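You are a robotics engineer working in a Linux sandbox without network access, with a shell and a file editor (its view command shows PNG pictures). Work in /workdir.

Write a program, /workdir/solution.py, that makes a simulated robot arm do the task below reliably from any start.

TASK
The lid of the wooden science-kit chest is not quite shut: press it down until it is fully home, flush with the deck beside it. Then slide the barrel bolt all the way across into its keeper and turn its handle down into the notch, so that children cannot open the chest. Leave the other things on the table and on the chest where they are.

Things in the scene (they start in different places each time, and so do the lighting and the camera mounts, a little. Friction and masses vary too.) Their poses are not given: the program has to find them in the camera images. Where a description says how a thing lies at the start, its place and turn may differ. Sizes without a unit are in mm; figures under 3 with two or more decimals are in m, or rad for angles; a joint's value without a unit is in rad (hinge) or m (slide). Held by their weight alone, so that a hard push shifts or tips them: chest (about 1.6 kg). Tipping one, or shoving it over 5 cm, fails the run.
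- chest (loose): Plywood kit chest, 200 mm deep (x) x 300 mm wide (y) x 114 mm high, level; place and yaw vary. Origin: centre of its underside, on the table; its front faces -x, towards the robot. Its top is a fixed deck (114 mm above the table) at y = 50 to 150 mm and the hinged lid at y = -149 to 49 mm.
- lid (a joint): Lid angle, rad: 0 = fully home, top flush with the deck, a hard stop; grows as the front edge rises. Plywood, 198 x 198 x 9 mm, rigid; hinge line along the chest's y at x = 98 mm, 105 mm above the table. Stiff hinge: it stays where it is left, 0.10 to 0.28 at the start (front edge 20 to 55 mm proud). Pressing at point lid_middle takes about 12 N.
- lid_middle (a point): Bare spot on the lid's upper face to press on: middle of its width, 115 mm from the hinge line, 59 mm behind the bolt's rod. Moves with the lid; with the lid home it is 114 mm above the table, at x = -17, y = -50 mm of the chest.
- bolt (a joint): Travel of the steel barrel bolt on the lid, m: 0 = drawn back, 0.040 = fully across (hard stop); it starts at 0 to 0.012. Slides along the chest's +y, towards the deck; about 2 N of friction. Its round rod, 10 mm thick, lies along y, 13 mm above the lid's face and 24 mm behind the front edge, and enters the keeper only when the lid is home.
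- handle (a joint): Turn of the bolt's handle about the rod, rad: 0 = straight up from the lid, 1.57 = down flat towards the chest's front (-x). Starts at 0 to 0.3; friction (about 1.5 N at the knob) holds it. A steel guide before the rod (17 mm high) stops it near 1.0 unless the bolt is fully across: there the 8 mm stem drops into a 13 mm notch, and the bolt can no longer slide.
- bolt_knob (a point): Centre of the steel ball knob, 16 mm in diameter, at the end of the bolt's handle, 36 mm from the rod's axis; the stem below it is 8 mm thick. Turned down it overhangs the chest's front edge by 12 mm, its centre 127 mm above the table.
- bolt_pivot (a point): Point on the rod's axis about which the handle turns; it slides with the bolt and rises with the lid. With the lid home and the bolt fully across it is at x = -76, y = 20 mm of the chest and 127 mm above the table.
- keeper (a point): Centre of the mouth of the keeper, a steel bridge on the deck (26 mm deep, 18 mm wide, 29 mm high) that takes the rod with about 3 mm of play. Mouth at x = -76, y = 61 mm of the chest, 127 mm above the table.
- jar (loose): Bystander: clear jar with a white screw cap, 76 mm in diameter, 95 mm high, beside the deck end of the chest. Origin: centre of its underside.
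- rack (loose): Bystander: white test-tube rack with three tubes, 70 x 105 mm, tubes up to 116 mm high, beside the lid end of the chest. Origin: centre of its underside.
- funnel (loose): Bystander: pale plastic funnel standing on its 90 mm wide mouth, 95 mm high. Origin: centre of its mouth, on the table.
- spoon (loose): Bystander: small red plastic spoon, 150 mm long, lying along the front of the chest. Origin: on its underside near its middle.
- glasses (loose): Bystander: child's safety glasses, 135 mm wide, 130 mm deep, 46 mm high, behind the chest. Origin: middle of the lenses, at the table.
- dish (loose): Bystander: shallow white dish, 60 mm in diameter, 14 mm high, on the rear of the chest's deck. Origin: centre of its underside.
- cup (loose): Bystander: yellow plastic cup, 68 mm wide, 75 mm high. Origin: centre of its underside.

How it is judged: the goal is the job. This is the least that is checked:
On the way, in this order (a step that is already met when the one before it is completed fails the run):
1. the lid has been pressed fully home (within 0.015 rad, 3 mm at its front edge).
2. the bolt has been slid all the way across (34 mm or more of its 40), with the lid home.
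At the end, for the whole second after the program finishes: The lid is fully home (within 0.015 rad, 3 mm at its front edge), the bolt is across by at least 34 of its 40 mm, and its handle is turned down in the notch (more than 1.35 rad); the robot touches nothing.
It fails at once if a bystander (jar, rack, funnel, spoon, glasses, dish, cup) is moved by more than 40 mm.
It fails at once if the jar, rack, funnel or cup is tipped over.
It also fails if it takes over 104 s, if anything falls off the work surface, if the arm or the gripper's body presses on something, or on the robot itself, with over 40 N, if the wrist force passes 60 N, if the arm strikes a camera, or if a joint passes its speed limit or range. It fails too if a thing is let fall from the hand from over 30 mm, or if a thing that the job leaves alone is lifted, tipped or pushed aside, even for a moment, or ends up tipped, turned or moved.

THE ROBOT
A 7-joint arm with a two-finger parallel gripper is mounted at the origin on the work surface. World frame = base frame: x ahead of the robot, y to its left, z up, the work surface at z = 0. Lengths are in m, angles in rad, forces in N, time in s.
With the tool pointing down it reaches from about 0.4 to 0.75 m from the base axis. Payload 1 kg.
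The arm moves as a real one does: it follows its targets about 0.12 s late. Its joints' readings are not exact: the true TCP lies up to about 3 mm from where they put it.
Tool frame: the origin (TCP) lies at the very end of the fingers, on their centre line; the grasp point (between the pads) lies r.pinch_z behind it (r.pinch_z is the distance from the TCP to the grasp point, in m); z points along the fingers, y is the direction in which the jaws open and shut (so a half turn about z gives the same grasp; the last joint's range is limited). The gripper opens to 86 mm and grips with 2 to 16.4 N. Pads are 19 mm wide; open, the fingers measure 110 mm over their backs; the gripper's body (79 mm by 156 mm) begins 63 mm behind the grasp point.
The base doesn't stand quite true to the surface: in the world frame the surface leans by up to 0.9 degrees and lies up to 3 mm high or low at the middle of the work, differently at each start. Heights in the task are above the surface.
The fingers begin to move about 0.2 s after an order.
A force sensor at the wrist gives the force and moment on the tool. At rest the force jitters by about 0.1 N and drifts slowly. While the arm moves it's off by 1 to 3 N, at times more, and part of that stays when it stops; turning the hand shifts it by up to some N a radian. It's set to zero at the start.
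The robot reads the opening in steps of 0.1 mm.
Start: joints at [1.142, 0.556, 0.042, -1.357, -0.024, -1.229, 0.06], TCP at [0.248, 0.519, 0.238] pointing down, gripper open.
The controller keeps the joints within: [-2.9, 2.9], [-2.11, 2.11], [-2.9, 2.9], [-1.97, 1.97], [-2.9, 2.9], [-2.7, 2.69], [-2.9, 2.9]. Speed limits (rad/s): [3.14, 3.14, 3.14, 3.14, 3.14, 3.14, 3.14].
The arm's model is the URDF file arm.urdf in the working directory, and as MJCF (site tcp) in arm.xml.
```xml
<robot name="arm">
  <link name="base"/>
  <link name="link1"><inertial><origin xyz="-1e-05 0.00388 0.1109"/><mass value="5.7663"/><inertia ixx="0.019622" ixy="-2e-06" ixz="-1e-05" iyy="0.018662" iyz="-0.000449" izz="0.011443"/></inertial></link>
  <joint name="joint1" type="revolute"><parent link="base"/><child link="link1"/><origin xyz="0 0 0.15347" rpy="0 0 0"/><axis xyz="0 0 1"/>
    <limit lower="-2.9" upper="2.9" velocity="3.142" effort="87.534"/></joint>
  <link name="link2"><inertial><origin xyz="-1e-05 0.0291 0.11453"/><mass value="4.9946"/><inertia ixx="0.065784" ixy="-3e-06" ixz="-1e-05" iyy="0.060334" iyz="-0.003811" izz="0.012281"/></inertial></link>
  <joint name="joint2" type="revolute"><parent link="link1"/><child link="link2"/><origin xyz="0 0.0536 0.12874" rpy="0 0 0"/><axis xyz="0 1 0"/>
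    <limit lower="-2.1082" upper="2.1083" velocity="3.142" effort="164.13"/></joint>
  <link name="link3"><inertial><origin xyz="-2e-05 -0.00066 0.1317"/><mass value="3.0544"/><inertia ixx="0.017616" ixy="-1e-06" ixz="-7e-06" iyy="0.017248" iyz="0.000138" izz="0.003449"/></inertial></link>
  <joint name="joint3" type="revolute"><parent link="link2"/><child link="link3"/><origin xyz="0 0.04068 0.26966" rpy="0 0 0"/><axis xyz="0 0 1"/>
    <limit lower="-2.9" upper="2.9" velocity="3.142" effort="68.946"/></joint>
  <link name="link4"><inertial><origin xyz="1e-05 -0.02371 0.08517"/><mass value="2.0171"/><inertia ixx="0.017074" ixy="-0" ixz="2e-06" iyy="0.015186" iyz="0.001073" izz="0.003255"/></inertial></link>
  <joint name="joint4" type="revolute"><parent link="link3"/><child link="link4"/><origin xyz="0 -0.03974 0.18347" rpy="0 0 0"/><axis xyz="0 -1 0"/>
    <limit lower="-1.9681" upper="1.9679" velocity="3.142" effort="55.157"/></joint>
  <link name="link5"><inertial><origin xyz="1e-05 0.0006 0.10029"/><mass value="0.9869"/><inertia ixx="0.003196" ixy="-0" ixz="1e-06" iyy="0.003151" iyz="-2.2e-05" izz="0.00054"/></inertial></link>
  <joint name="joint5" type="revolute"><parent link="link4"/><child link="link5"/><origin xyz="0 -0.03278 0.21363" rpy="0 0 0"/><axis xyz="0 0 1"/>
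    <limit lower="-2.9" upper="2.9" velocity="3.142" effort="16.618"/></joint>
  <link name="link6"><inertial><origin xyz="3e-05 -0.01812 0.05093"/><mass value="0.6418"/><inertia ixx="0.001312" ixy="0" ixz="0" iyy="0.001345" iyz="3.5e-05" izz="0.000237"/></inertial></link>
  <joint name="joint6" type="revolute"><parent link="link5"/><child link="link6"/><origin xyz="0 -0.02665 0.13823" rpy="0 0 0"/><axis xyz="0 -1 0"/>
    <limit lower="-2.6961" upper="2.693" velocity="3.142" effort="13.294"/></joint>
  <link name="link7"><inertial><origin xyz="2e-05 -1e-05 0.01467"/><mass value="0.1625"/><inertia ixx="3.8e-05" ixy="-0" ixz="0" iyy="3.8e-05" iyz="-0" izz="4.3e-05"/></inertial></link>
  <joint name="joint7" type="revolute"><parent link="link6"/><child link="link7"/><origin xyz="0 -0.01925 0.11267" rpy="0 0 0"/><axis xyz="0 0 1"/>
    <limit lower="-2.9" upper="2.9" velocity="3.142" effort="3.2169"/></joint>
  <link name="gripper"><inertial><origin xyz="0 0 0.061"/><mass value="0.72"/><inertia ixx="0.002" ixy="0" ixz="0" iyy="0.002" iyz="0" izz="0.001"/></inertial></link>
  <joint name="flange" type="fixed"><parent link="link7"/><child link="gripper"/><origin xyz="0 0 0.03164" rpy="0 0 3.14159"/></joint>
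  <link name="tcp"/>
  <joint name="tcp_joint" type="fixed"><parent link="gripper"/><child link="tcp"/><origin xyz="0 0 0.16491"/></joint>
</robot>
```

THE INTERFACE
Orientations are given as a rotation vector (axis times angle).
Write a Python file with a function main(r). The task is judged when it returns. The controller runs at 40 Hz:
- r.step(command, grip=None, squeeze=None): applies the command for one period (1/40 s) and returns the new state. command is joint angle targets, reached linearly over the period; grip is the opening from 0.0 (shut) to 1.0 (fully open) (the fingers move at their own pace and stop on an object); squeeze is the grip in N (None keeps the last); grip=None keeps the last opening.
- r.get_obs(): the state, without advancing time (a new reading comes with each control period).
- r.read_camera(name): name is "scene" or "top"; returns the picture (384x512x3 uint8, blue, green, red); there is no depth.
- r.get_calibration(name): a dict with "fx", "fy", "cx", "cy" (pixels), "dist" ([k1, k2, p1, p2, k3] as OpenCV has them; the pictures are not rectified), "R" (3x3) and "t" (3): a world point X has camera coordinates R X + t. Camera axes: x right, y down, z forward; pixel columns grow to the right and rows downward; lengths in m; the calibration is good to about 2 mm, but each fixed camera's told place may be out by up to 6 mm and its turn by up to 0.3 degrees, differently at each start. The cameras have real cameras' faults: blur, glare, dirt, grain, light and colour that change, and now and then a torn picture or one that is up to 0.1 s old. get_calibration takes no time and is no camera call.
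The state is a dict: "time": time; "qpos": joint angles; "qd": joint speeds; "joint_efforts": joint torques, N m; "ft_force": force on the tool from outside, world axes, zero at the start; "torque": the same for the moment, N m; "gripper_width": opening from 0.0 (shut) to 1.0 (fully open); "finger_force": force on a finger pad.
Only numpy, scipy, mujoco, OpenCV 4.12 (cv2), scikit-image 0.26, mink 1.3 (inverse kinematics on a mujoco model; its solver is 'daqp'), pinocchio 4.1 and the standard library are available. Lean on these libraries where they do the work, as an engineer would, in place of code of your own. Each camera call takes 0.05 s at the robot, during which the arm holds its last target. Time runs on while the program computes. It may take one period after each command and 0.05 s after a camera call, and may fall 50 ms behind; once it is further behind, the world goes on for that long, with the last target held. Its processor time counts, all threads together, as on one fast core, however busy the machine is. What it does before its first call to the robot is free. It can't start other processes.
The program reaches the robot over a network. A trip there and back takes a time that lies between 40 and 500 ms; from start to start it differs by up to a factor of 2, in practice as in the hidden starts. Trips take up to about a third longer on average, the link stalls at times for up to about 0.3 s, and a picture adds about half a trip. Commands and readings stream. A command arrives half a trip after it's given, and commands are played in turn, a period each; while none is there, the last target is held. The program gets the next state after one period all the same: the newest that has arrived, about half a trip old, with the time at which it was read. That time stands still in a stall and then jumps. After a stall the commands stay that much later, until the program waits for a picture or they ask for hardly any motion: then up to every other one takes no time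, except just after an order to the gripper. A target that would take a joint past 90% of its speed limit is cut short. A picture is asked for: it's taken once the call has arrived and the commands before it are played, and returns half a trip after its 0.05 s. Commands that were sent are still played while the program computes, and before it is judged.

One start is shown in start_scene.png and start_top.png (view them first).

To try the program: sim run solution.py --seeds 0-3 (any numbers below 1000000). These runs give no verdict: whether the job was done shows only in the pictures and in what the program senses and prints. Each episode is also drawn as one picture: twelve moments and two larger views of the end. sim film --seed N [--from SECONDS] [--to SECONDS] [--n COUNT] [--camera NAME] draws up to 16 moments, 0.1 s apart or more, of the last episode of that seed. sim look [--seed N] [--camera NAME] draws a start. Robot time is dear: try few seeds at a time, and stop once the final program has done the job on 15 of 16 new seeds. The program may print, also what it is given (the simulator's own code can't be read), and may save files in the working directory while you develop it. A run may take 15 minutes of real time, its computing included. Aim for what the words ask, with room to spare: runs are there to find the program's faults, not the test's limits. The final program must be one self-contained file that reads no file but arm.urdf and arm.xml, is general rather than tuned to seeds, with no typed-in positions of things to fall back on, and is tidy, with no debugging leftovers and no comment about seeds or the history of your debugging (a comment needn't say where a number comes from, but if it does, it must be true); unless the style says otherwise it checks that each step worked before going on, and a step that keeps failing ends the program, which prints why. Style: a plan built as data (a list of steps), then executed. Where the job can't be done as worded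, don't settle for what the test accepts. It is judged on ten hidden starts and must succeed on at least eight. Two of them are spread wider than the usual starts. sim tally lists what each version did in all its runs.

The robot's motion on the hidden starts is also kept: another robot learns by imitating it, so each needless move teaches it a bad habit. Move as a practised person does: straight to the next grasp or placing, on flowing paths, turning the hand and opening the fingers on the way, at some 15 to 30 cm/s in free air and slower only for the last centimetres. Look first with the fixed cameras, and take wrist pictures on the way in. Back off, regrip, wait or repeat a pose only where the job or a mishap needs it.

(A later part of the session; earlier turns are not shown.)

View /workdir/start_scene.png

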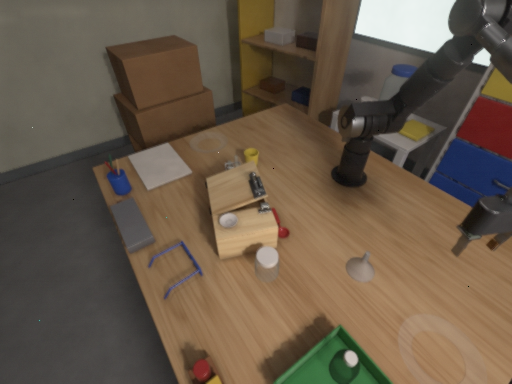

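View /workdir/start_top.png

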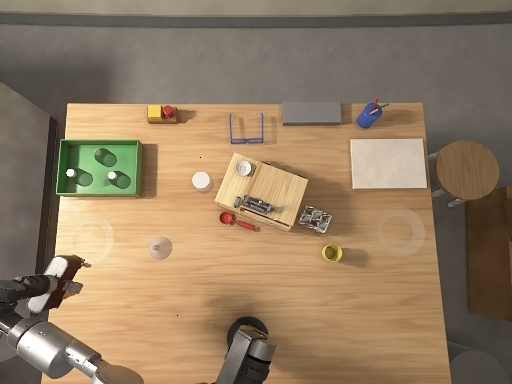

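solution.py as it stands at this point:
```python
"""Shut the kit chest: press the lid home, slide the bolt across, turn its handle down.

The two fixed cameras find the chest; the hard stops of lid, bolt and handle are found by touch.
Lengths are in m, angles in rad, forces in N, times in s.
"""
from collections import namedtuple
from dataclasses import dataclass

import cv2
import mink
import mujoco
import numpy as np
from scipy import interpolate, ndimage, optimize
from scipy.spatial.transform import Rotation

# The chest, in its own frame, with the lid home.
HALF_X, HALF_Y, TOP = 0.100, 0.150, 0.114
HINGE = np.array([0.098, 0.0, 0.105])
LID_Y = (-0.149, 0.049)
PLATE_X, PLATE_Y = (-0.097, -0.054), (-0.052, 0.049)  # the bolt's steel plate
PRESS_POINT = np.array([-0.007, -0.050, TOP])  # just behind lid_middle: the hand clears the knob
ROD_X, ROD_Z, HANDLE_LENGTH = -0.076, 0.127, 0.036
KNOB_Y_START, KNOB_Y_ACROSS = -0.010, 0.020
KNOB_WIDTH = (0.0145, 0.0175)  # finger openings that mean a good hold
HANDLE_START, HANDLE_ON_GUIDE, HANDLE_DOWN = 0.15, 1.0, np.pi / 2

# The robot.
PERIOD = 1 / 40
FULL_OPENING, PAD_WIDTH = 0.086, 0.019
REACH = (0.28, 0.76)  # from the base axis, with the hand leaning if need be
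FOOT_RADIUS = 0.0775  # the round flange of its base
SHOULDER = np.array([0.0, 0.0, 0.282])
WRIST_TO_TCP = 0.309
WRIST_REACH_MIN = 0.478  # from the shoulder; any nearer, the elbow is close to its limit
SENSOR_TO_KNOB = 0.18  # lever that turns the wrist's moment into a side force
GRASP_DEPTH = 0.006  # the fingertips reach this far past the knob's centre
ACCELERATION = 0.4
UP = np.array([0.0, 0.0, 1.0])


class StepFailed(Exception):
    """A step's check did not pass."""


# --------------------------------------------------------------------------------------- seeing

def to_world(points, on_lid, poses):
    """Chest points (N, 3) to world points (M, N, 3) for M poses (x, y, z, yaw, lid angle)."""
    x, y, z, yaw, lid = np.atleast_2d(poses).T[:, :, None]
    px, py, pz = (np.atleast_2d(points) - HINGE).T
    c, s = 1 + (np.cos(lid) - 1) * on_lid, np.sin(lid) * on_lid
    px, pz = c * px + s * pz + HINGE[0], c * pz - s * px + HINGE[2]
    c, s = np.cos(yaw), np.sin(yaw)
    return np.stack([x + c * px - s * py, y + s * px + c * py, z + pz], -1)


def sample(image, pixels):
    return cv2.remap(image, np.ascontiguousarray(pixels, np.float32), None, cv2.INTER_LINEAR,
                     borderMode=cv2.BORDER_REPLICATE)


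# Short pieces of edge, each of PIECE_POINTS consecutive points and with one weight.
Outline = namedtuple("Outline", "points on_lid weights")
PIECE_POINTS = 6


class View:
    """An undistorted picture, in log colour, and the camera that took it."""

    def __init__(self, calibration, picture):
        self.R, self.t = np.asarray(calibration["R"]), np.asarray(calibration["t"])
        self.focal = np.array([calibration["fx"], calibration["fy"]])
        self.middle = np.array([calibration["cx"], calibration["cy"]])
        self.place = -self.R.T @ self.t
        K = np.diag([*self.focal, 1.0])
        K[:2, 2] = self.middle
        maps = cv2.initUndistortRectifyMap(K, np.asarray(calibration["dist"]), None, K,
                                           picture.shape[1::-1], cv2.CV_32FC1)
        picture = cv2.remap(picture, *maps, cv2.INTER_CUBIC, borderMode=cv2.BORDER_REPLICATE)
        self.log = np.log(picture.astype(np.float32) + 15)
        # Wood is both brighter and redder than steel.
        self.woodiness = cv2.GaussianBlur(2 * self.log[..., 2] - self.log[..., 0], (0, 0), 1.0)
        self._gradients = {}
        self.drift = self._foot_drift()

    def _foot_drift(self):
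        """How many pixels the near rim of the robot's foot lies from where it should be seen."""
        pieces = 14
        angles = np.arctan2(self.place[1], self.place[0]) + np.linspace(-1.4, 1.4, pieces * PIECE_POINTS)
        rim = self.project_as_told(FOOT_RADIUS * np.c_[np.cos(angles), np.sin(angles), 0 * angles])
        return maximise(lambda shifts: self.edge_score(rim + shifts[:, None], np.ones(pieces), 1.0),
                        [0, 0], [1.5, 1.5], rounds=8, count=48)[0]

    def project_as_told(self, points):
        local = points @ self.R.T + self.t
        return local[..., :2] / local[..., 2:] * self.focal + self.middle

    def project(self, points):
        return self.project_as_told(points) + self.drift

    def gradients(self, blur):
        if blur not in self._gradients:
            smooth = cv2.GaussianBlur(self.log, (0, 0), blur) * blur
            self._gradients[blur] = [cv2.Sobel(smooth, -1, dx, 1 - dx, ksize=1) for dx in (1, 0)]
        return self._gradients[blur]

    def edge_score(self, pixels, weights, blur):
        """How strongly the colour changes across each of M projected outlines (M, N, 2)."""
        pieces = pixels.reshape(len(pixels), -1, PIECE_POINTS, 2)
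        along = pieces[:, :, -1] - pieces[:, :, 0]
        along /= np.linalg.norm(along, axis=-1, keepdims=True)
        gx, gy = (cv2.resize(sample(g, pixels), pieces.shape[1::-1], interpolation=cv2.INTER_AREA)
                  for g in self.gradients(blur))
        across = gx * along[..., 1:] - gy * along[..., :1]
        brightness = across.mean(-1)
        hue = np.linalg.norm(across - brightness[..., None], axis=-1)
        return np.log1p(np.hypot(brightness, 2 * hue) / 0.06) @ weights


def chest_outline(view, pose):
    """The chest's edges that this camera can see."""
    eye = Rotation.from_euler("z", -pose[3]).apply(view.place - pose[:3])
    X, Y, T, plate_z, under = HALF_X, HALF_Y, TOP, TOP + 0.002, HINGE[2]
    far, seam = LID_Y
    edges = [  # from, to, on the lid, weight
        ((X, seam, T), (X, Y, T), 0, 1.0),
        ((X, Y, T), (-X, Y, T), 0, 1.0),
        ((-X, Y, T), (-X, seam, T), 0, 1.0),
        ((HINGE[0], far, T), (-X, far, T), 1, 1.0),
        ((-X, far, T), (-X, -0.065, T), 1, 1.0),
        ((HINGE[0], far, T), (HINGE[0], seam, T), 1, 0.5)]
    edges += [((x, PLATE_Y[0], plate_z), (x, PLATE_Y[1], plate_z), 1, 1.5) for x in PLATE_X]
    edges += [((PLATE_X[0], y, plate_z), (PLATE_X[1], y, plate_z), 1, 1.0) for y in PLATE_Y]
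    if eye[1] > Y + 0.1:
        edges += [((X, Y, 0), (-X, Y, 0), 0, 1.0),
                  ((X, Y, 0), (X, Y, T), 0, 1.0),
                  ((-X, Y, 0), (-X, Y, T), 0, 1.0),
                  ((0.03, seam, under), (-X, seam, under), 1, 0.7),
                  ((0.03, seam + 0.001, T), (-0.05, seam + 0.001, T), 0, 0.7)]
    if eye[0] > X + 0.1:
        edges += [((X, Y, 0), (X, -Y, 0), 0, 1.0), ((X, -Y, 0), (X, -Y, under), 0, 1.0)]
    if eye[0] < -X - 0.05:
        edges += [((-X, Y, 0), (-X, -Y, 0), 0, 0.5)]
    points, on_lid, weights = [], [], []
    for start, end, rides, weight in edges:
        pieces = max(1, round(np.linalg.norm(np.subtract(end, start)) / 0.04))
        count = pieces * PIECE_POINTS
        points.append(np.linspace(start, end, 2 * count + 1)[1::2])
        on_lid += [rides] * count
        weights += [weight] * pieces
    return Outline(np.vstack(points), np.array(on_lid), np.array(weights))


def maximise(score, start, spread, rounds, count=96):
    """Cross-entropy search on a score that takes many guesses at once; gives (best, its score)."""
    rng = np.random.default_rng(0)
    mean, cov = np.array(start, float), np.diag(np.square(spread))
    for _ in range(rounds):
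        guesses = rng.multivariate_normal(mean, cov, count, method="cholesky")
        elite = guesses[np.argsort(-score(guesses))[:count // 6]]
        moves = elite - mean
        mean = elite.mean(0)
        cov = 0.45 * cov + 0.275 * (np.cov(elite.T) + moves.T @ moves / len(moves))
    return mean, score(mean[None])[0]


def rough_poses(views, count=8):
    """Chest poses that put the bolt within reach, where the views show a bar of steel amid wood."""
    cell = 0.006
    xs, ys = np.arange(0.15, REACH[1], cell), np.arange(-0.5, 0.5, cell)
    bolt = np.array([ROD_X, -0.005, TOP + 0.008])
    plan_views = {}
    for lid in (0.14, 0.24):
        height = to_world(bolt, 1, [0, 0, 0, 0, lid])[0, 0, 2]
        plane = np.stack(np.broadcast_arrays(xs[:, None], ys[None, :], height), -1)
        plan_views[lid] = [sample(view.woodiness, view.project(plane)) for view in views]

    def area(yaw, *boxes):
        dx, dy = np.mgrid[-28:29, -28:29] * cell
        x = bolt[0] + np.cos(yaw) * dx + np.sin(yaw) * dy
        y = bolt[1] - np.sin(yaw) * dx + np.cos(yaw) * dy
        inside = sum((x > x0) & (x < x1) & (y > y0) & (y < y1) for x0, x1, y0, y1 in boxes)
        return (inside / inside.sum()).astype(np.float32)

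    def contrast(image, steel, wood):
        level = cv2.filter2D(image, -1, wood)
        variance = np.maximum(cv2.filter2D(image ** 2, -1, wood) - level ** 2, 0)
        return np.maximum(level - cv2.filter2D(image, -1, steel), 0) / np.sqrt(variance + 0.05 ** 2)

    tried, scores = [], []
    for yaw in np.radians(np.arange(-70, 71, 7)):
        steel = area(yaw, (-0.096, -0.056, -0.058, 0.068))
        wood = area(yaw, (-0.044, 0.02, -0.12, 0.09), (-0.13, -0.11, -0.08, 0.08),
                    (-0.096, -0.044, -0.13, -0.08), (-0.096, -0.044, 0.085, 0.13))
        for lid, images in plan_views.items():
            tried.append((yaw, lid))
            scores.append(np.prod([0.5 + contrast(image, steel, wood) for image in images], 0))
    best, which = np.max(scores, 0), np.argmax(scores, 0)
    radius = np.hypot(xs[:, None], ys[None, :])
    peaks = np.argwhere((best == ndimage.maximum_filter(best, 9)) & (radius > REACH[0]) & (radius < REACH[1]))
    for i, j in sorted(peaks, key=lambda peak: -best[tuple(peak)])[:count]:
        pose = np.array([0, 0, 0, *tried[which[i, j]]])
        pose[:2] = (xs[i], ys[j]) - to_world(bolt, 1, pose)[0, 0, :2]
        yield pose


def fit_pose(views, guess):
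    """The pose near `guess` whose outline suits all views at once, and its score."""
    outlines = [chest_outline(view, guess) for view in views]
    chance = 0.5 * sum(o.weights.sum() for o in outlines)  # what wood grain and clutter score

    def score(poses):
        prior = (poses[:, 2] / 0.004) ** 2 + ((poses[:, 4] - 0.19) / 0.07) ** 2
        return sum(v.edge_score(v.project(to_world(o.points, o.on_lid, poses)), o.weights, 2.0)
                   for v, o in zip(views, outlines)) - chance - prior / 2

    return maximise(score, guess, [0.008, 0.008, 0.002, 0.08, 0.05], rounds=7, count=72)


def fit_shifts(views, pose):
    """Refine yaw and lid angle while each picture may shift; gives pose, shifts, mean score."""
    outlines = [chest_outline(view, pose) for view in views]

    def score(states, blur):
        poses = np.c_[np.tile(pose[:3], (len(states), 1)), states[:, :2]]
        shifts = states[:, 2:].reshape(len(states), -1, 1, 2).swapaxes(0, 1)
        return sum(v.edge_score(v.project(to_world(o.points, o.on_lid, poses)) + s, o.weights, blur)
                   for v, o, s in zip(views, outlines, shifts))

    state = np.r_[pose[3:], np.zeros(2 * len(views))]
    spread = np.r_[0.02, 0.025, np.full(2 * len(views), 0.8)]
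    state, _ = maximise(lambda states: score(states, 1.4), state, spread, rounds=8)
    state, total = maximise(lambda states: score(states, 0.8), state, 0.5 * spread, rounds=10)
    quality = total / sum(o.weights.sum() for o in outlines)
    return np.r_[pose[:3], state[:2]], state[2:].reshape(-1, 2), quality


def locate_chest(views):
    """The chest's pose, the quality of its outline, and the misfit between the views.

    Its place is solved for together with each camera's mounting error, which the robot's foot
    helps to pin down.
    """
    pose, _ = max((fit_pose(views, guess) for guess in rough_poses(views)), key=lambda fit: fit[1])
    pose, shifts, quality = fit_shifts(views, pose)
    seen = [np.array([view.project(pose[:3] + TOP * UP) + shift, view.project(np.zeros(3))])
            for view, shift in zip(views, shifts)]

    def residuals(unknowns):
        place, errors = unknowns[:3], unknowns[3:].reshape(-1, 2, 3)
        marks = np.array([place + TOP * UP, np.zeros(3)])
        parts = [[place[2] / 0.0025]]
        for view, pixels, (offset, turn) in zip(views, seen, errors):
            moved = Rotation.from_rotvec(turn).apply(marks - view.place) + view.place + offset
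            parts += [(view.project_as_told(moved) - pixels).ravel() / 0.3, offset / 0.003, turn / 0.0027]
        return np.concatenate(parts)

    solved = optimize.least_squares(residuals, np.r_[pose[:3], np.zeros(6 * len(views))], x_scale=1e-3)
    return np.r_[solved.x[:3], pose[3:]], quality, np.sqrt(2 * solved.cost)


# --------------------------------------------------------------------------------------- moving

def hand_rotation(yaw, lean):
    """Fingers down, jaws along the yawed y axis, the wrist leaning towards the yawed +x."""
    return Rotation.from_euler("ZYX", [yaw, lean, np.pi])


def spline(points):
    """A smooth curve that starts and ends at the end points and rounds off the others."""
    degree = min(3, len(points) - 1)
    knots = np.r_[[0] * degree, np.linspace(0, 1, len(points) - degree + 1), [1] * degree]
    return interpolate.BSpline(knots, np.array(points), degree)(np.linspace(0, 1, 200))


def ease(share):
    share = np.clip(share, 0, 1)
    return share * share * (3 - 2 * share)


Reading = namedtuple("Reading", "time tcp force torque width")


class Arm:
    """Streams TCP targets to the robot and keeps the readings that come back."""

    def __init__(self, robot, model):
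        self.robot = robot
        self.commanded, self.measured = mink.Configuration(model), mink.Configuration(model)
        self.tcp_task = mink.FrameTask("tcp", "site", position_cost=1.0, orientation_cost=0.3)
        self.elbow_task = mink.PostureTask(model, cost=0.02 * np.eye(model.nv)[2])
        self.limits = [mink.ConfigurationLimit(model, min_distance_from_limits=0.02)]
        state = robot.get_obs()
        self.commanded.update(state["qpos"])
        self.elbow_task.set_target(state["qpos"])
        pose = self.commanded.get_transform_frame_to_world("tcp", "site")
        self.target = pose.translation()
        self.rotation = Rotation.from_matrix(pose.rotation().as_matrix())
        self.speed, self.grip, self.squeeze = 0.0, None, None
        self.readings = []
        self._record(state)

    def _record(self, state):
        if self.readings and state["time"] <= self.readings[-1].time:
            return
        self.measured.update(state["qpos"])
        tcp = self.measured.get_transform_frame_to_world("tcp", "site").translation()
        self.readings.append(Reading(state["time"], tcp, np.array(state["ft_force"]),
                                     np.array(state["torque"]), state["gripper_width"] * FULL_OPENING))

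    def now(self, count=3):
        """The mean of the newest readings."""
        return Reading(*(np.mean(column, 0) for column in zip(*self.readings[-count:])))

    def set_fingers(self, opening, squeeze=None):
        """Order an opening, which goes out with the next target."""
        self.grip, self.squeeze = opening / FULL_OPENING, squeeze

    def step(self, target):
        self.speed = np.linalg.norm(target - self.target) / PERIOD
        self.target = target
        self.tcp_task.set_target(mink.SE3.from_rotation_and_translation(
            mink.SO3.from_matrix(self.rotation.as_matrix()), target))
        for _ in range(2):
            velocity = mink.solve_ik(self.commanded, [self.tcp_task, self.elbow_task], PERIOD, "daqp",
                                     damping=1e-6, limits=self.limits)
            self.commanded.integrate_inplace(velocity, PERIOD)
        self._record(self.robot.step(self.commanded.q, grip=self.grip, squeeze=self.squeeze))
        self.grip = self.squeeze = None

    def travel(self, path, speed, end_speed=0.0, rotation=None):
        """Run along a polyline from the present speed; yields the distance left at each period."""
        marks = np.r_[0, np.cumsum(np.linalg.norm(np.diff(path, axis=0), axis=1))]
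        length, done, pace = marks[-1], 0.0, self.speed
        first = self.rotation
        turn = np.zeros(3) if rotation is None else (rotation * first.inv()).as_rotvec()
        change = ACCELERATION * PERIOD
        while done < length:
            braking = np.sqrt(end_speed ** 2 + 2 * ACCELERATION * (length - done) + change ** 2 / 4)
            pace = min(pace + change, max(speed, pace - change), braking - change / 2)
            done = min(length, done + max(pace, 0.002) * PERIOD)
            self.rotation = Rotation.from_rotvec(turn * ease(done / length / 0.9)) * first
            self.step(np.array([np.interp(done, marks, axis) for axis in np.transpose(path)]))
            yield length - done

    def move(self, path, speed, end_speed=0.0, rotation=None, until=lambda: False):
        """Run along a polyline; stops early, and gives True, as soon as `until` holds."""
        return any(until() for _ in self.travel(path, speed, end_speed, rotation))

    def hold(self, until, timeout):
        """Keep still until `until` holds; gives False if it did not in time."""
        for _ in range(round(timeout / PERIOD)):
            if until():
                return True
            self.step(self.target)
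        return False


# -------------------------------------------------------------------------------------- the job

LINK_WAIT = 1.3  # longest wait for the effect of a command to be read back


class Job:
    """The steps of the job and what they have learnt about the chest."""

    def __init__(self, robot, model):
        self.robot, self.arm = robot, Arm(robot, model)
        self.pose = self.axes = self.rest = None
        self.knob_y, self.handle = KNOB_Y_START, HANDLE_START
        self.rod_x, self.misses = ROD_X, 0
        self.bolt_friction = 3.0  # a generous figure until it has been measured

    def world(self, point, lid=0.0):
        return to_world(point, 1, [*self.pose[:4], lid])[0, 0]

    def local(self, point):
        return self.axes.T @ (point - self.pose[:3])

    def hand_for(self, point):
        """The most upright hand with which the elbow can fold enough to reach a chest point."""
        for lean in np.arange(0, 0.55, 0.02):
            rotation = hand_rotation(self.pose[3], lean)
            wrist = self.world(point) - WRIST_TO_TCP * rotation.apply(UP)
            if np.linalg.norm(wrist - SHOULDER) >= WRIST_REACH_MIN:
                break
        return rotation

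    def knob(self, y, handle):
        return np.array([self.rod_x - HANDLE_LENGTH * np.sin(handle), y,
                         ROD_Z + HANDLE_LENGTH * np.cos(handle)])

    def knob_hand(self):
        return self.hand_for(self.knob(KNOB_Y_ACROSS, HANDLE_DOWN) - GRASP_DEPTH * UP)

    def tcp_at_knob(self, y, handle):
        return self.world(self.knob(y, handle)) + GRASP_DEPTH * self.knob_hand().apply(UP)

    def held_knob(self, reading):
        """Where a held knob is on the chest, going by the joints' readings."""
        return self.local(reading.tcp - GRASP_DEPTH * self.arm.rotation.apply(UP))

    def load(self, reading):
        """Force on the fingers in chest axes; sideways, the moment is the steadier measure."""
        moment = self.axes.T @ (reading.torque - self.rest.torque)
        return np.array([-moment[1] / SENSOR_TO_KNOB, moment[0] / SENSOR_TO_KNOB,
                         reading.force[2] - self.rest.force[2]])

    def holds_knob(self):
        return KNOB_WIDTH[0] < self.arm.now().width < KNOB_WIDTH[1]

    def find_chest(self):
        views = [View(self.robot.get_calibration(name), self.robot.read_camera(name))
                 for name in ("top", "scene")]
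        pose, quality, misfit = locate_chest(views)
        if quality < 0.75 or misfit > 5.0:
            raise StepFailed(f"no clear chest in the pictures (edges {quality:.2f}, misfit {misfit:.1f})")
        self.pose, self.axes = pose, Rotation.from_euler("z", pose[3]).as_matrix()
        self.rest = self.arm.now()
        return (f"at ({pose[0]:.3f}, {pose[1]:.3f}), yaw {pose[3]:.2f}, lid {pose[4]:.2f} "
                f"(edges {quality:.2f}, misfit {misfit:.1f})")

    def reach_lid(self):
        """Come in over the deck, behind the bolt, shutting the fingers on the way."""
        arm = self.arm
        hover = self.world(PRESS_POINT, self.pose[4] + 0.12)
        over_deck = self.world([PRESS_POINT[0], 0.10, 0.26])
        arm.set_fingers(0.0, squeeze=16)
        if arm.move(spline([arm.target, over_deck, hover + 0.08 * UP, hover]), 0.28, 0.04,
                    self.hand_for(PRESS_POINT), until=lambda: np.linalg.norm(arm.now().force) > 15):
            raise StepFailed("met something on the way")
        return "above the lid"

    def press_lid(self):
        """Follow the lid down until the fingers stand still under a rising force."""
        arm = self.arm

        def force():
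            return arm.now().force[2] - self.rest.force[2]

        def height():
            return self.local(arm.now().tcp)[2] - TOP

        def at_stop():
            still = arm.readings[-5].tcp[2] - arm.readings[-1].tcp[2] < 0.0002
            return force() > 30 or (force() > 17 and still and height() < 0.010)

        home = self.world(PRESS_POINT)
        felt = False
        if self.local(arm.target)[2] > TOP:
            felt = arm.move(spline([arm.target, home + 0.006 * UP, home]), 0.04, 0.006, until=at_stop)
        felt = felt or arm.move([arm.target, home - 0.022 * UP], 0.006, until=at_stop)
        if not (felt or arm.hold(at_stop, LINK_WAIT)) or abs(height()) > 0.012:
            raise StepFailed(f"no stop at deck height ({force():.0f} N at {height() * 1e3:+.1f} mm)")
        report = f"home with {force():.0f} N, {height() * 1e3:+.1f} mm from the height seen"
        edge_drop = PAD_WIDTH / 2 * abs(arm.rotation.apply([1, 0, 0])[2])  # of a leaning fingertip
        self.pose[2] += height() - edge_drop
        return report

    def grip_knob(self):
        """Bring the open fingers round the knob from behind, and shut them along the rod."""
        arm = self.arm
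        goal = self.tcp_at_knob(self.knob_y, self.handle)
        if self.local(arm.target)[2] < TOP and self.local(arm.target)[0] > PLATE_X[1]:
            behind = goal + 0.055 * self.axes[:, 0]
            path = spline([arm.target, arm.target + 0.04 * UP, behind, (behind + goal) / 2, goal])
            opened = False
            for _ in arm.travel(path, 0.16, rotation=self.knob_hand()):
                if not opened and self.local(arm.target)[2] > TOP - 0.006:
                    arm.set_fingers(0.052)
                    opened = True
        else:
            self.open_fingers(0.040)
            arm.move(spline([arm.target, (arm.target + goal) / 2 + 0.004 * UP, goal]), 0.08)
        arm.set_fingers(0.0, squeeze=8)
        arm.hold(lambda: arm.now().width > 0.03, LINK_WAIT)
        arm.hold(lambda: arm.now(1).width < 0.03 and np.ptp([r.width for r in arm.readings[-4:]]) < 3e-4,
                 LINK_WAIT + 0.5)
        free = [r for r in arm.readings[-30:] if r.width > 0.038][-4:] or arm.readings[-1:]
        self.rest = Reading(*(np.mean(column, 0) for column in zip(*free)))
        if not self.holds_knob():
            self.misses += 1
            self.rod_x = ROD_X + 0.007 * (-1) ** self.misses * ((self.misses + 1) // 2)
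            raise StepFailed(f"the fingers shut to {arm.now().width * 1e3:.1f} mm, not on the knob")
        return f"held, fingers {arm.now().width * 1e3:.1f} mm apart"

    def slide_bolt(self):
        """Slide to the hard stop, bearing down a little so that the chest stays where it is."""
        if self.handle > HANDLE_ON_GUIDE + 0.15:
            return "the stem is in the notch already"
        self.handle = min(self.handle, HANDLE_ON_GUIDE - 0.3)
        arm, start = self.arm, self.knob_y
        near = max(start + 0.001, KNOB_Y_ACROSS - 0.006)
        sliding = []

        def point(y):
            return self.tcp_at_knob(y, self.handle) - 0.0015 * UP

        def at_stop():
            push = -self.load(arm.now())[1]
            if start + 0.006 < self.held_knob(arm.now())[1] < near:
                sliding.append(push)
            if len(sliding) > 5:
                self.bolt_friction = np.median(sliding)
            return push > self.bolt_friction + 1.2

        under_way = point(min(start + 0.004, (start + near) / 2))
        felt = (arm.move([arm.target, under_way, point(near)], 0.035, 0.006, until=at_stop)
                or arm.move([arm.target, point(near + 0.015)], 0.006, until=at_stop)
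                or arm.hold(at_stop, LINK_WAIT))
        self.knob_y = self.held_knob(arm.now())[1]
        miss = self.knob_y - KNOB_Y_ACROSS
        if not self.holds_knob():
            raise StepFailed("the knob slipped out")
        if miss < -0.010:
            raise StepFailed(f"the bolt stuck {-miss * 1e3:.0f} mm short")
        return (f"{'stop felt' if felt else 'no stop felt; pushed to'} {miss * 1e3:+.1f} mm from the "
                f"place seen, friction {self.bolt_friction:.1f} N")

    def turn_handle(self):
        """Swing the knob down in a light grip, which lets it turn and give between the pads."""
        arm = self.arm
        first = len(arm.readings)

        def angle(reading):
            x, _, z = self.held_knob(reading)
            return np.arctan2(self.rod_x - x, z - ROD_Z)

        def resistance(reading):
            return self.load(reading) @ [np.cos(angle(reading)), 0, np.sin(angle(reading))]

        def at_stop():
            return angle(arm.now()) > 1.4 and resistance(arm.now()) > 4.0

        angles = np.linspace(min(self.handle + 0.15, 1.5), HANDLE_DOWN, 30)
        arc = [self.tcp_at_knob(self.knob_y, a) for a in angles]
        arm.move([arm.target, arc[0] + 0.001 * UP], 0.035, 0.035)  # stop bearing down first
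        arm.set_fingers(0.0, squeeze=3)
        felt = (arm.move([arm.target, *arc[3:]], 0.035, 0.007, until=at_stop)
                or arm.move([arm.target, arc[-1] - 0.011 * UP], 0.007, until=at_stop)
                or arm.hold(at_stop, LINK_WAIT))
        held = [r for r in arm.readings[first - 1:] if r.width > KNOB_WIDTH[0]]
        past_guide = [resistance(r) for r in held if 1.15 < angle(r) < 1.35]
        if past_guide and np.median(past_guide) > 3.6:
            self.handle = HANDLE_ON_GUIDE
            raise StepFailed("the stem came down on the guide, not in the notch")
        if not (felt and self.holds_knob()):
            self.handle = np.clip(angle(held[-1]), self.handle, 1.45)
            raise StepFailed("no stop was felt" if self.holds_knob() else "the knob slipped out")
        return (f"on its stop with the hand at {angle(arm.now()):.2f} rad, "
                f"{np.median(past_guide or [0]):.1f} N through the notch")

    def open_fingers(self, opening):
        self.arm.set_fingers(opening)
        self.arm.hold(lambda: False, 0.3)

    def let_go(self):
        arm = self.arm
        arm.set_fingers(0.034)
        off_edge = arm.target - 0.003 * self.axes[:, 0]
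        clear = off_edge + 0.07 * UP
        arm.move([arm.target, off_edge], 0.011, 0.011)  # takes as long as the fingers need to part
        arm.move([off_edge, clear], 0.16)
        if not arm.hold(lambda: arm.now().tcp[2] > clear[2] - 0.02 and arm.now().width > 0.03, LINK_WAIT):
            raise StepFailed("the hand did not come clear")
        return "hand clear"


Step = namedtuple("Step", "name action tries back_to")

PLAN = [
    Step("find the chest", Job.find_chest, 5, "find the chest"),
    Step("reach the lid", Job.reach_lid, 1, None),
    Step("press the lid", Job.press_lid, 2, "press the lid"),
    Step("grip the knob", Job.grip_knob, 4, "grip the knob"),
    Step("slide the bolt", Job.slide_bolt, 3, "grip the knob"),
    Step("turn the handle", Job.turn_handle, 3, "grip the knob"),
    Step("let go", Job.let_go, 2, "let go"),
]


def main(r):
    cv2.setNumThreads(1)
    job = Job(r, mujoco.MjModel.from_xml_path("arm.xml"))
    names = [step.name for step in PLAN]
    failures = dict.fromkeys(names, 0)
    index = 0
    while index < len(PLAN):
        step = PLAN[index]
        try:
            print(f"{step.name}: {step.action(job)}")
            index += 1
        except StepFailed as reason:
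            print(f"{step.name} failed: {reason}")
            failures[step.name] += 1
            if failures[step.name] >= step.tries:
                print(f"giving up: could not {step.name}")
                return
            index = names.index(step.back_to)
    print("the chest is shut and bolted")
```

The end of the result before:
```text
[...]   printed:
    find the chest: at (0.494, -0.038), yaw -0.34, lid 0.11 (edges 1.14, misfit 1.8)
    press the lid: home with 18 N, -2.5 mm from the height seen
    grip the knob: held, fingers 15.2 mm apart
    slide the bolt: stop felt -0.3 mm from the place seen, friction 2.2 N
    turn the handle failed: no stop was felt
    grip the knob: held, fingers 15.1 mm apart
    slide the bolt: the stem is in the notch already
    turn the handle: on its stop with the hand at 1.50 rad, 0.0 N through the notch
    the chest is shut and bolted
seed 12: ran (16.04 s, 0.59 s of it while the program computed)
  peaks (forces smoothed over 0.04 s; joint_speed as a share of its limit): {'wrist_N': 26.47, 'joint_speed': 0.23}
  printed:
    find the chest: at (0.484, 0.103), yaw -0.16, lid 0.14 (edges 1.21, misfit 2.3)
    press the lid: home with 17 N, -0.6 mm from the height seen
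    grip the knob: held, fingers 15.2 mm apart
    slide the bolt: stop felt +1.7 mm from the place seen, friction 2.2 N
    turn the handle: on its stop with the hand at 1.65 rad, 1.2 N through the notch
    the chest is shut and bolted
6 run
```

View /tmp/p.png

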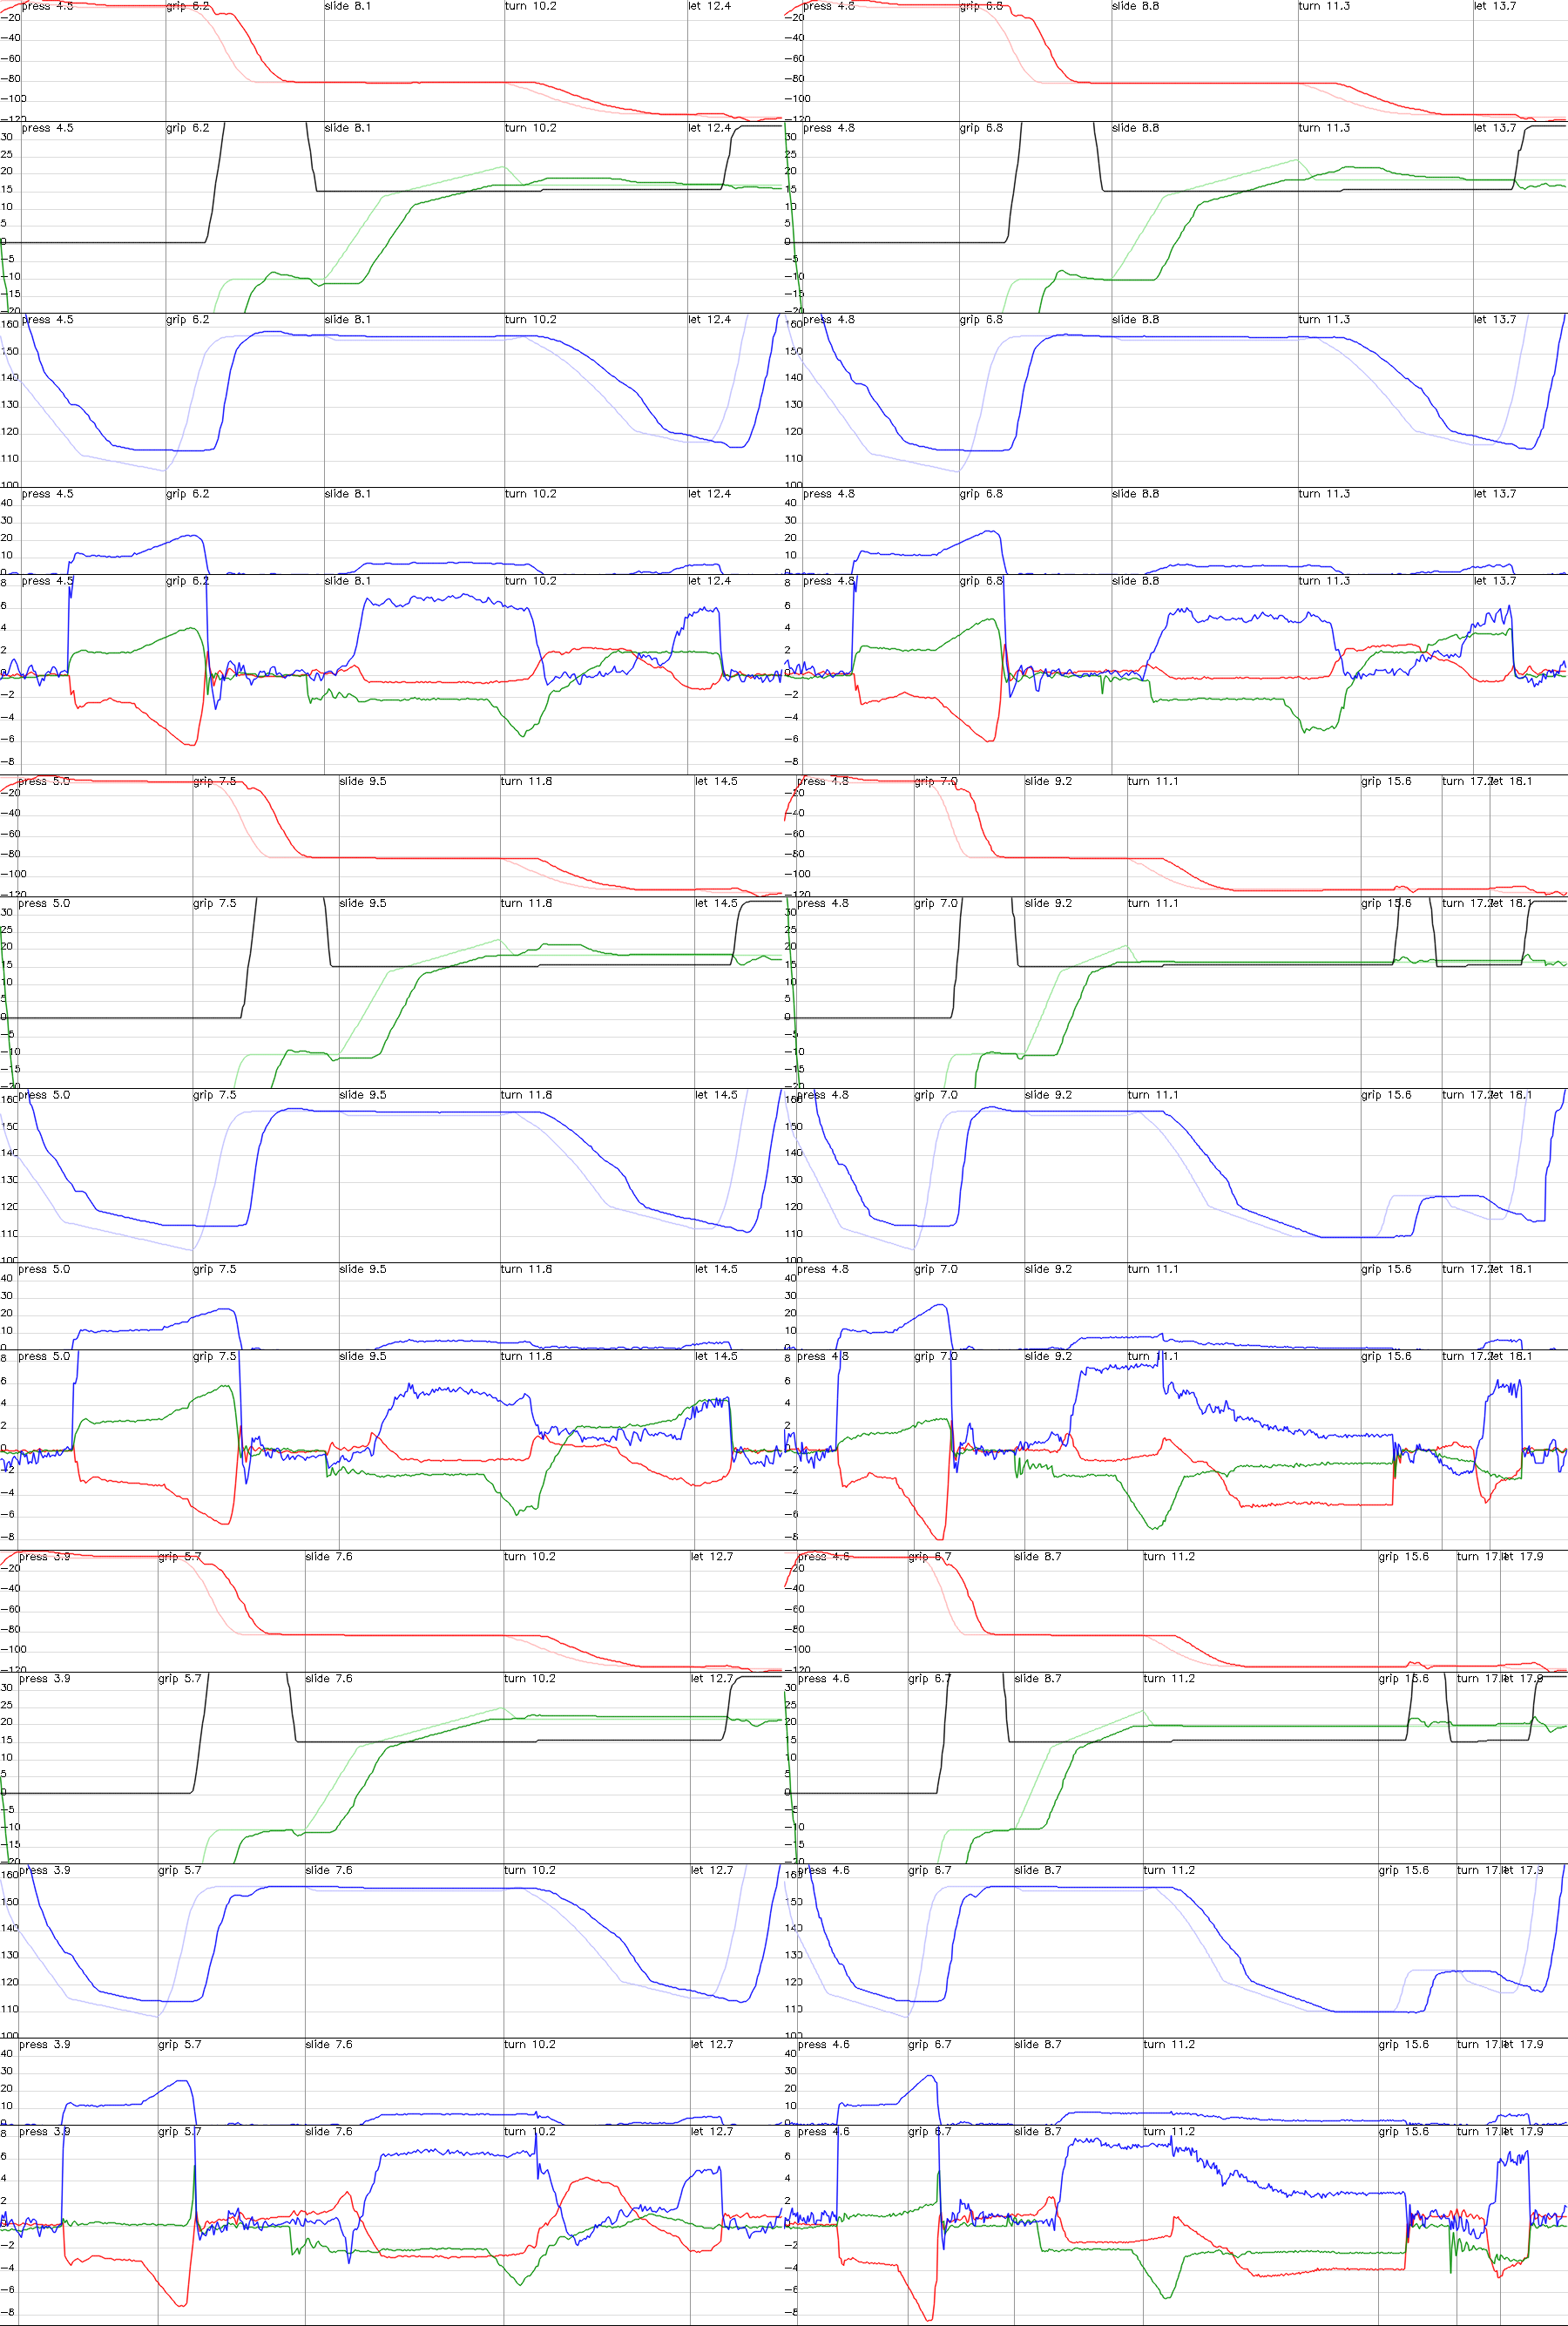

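```bash
cd /workdir; python - <<'E'
s=open('solution.py').read()
def rep(a,b):
    global s
    assert s.count(a)==1,a
    s=s.replace(a,b)
rep("KNOB_Y_ACROSS - 0.006)","KNOB_Y_ACROSS - 0.003)")
rep("self.held_knob(arm.now())[1] < near:","self.held_knob(arm.now())[1] < KNOB_Y_ACROSS - 0.008:")
rep("self.bolt_friction + 1.2","self.bolt_friction + 1.0")
rep("point(near)], 0.035, 0.006,","point(near)], 0.04, 0.004,")
rep("point(near + 0.015)], 0.006,","point(near + 0.012)], 0.004,")
rep("self.handle) - 0.0015 * UP","self.handle) - 0.002 * UP")
a=s.index('    def turn_handle'); b=s.index('        held = [r for r')
s=s[:a]+'''    def turn_handle(self):
        """Swing the knob down in a light grip, the arc giving way to any force along the stem."""
        arm = self.arm
        first = len(arm.readings)

        def angle(reading):
            x, _, z = self.held_knob(reading)
            return np.arctan2(self.rod_x - x, z - ROD_Z)

        def outward(turn):
            return np.array([-np.sin(turn), 0, np.cos(turn)])

        def resistance(reading):
            return -self.load(reading) @ outward(angle(reading) + np.pi / 2)

        def at_stop():
            return angle(arm.now()) > 1.4 and resistance(arm.now()) > 3.6

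        def on_arc(turn):
            past = max(0.0, turn - HANDLE_DOWN) * HANDLE_LENGTH
            wide = self.axes @ (0.0015 * outward(turn) + give)
            return self.tcp_at_knob(self.knob_y, min(turn, HANDLE_DOWN)) + wide - past * UP

        give, turn, felt = np.zeros(3), min(self.handle + 0.15, 1.5), False
        arm.move([arm.target, on_arc(turn)], 0.03, 0.03)
        light_from = min(turn + 0.15, 1.5)  # by then the hand no longer bears down
        while turn < HANDLE_DOWN + 0.3 and not felt:
            now = arm.now()
            if angle(now) > self.handle + 0.15:
                stem = outward(angle(now))
                give = np.clip(give + 0.0008 * PERIOD * (self.load(now) @ stem) * stem, -0.005, 0.005)
            self.knob_y = max(self.knob_y, self.held_knob(now)[1] - 0.0007)  # never draw the bolt back
            if turn >= light_from:
                arm.set_fingers(0.0, squeeze=3)
                light_from = np.inf
            turn += np.interp(turn, [1.4, HANDLE_DOWN], [0.03, 0.007]) * PERIOD / HANDLE_LENGTH
            arm.step(on_arc(turn))
            felt = at_stop()
        felt = felt or arm.hold(at_stop, LINK_WAIT)
'''+s[b:]
rep("np.median(past_guide) > 3.6","np.median(past_guide) > 3.4")
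rep("off_edge = arm.target - 0.003 * self.axes[:, 0]","off_edge = arm.target - 0.002 * self.axes[:, 0] + 0.003 * UP")
rep("0.011, 0.011)","0.012, 0.012)")
open('solution.py','w').write(s)
E
cat solution.py wrap_tail.py > dev.py; sim run dev.py --seeds 2,9,11,10 | grep -v 'reach the\|let go\|drawn'; python plot.py -4 -3 -2 -1
```

View /tmp/p.png

```text
seed 2: ran (18.37 s, 0.63 s of it while the program computed)
  peaks (forces smoothed over 0.04 s; joint_speed as a share of its limit): {'wrist_N': 27.09, 'joint_speed': 0.17}
  printed:
    find the chest: at (0.601, 0.045), yaw -0.08, lid 0.21 (edges 1.42, misfit 2.1)
    press the lid: home with 17 N, +1.1 mm from the height seen
    grip the knob: held, fingers 15.2 mm apart
    slide the bolt: stop felt -3.6 mm from the place seen, friction 2.3 N
    turn the handle: on its stop with the hand at 1.71 rad, 1.7 N through the notch
    the chest is shut and bolted
seed 9: ran (17.93 s, 0.62 s of it while the program computed)
  peaks (forces smoothed over 0.04 s; joint_speed as a share of its limit): {'wrist_N': 26.37, 'joint_speed': 0.19}
  printed:
    find the chest: at (0.546, -0.065), yaw 0.17, lid 0.23 (edges 1.31, misfit 2.1)
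    press the lid: home with 17 N, +1.4 mm from the height seen
    grip the knob: held, fingers 15.2 mm apart
    slide the bolt: stop felt -1.6 mm from the place seen, friction 2.1 N
    turn the handle: on its stop with the hand at 1.60 rad, 1.4 N through the notch
    the chest is shut and bolted
seed 11: ran (18.52 s, 0.58 s of it while the program computed)
  peaks (forces smoothed over 0.04 s; joint_speed as a share of its limit): {'wrist_N': 29.44, 'joint_speed': 0.24}
  printed:
    find the chest: at (0.494, -0.038), yaw -0.34, lid 0.11 (edges 1.14, misfit 1.8)
    press the lid: home with 18 N, -2.5 mm from the height seen
    grip the knob: held, fingers 15.2 mm apart
    slide the bolt: stop felt -0.3 mm from the place seen, friction 2.2 N
    turn the handle: on its stop with the hand at 1.71 rad, 1.9 N through the notch
    the chest is shut and bolted
seed 10: ran (17.51 s, 0.61 s of it while the program computed)
  peaks (forces smoothed over 0.04 s; joint_speed as a share of its limit): {'wrist_N': 25.74, 'joint_speed': 0.17}
  printed:
    find the chest: at (0.606, -0.038), yaw -0.25, lid 0.19 (edges 1.52, misfit 1.6)
    press the lid: home with 17 N, +3.5 mm from the height seen
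    grip the knob: held, fingers 15.2 mm apart
    slide the bolt: stop felt -0.7 mm from the place seen, friction 2.3 N
    turn the handle: on its stop with the hand at 1.62 rad, 1.5 N through the notch
    the chest is shut and bolted
4 run
```

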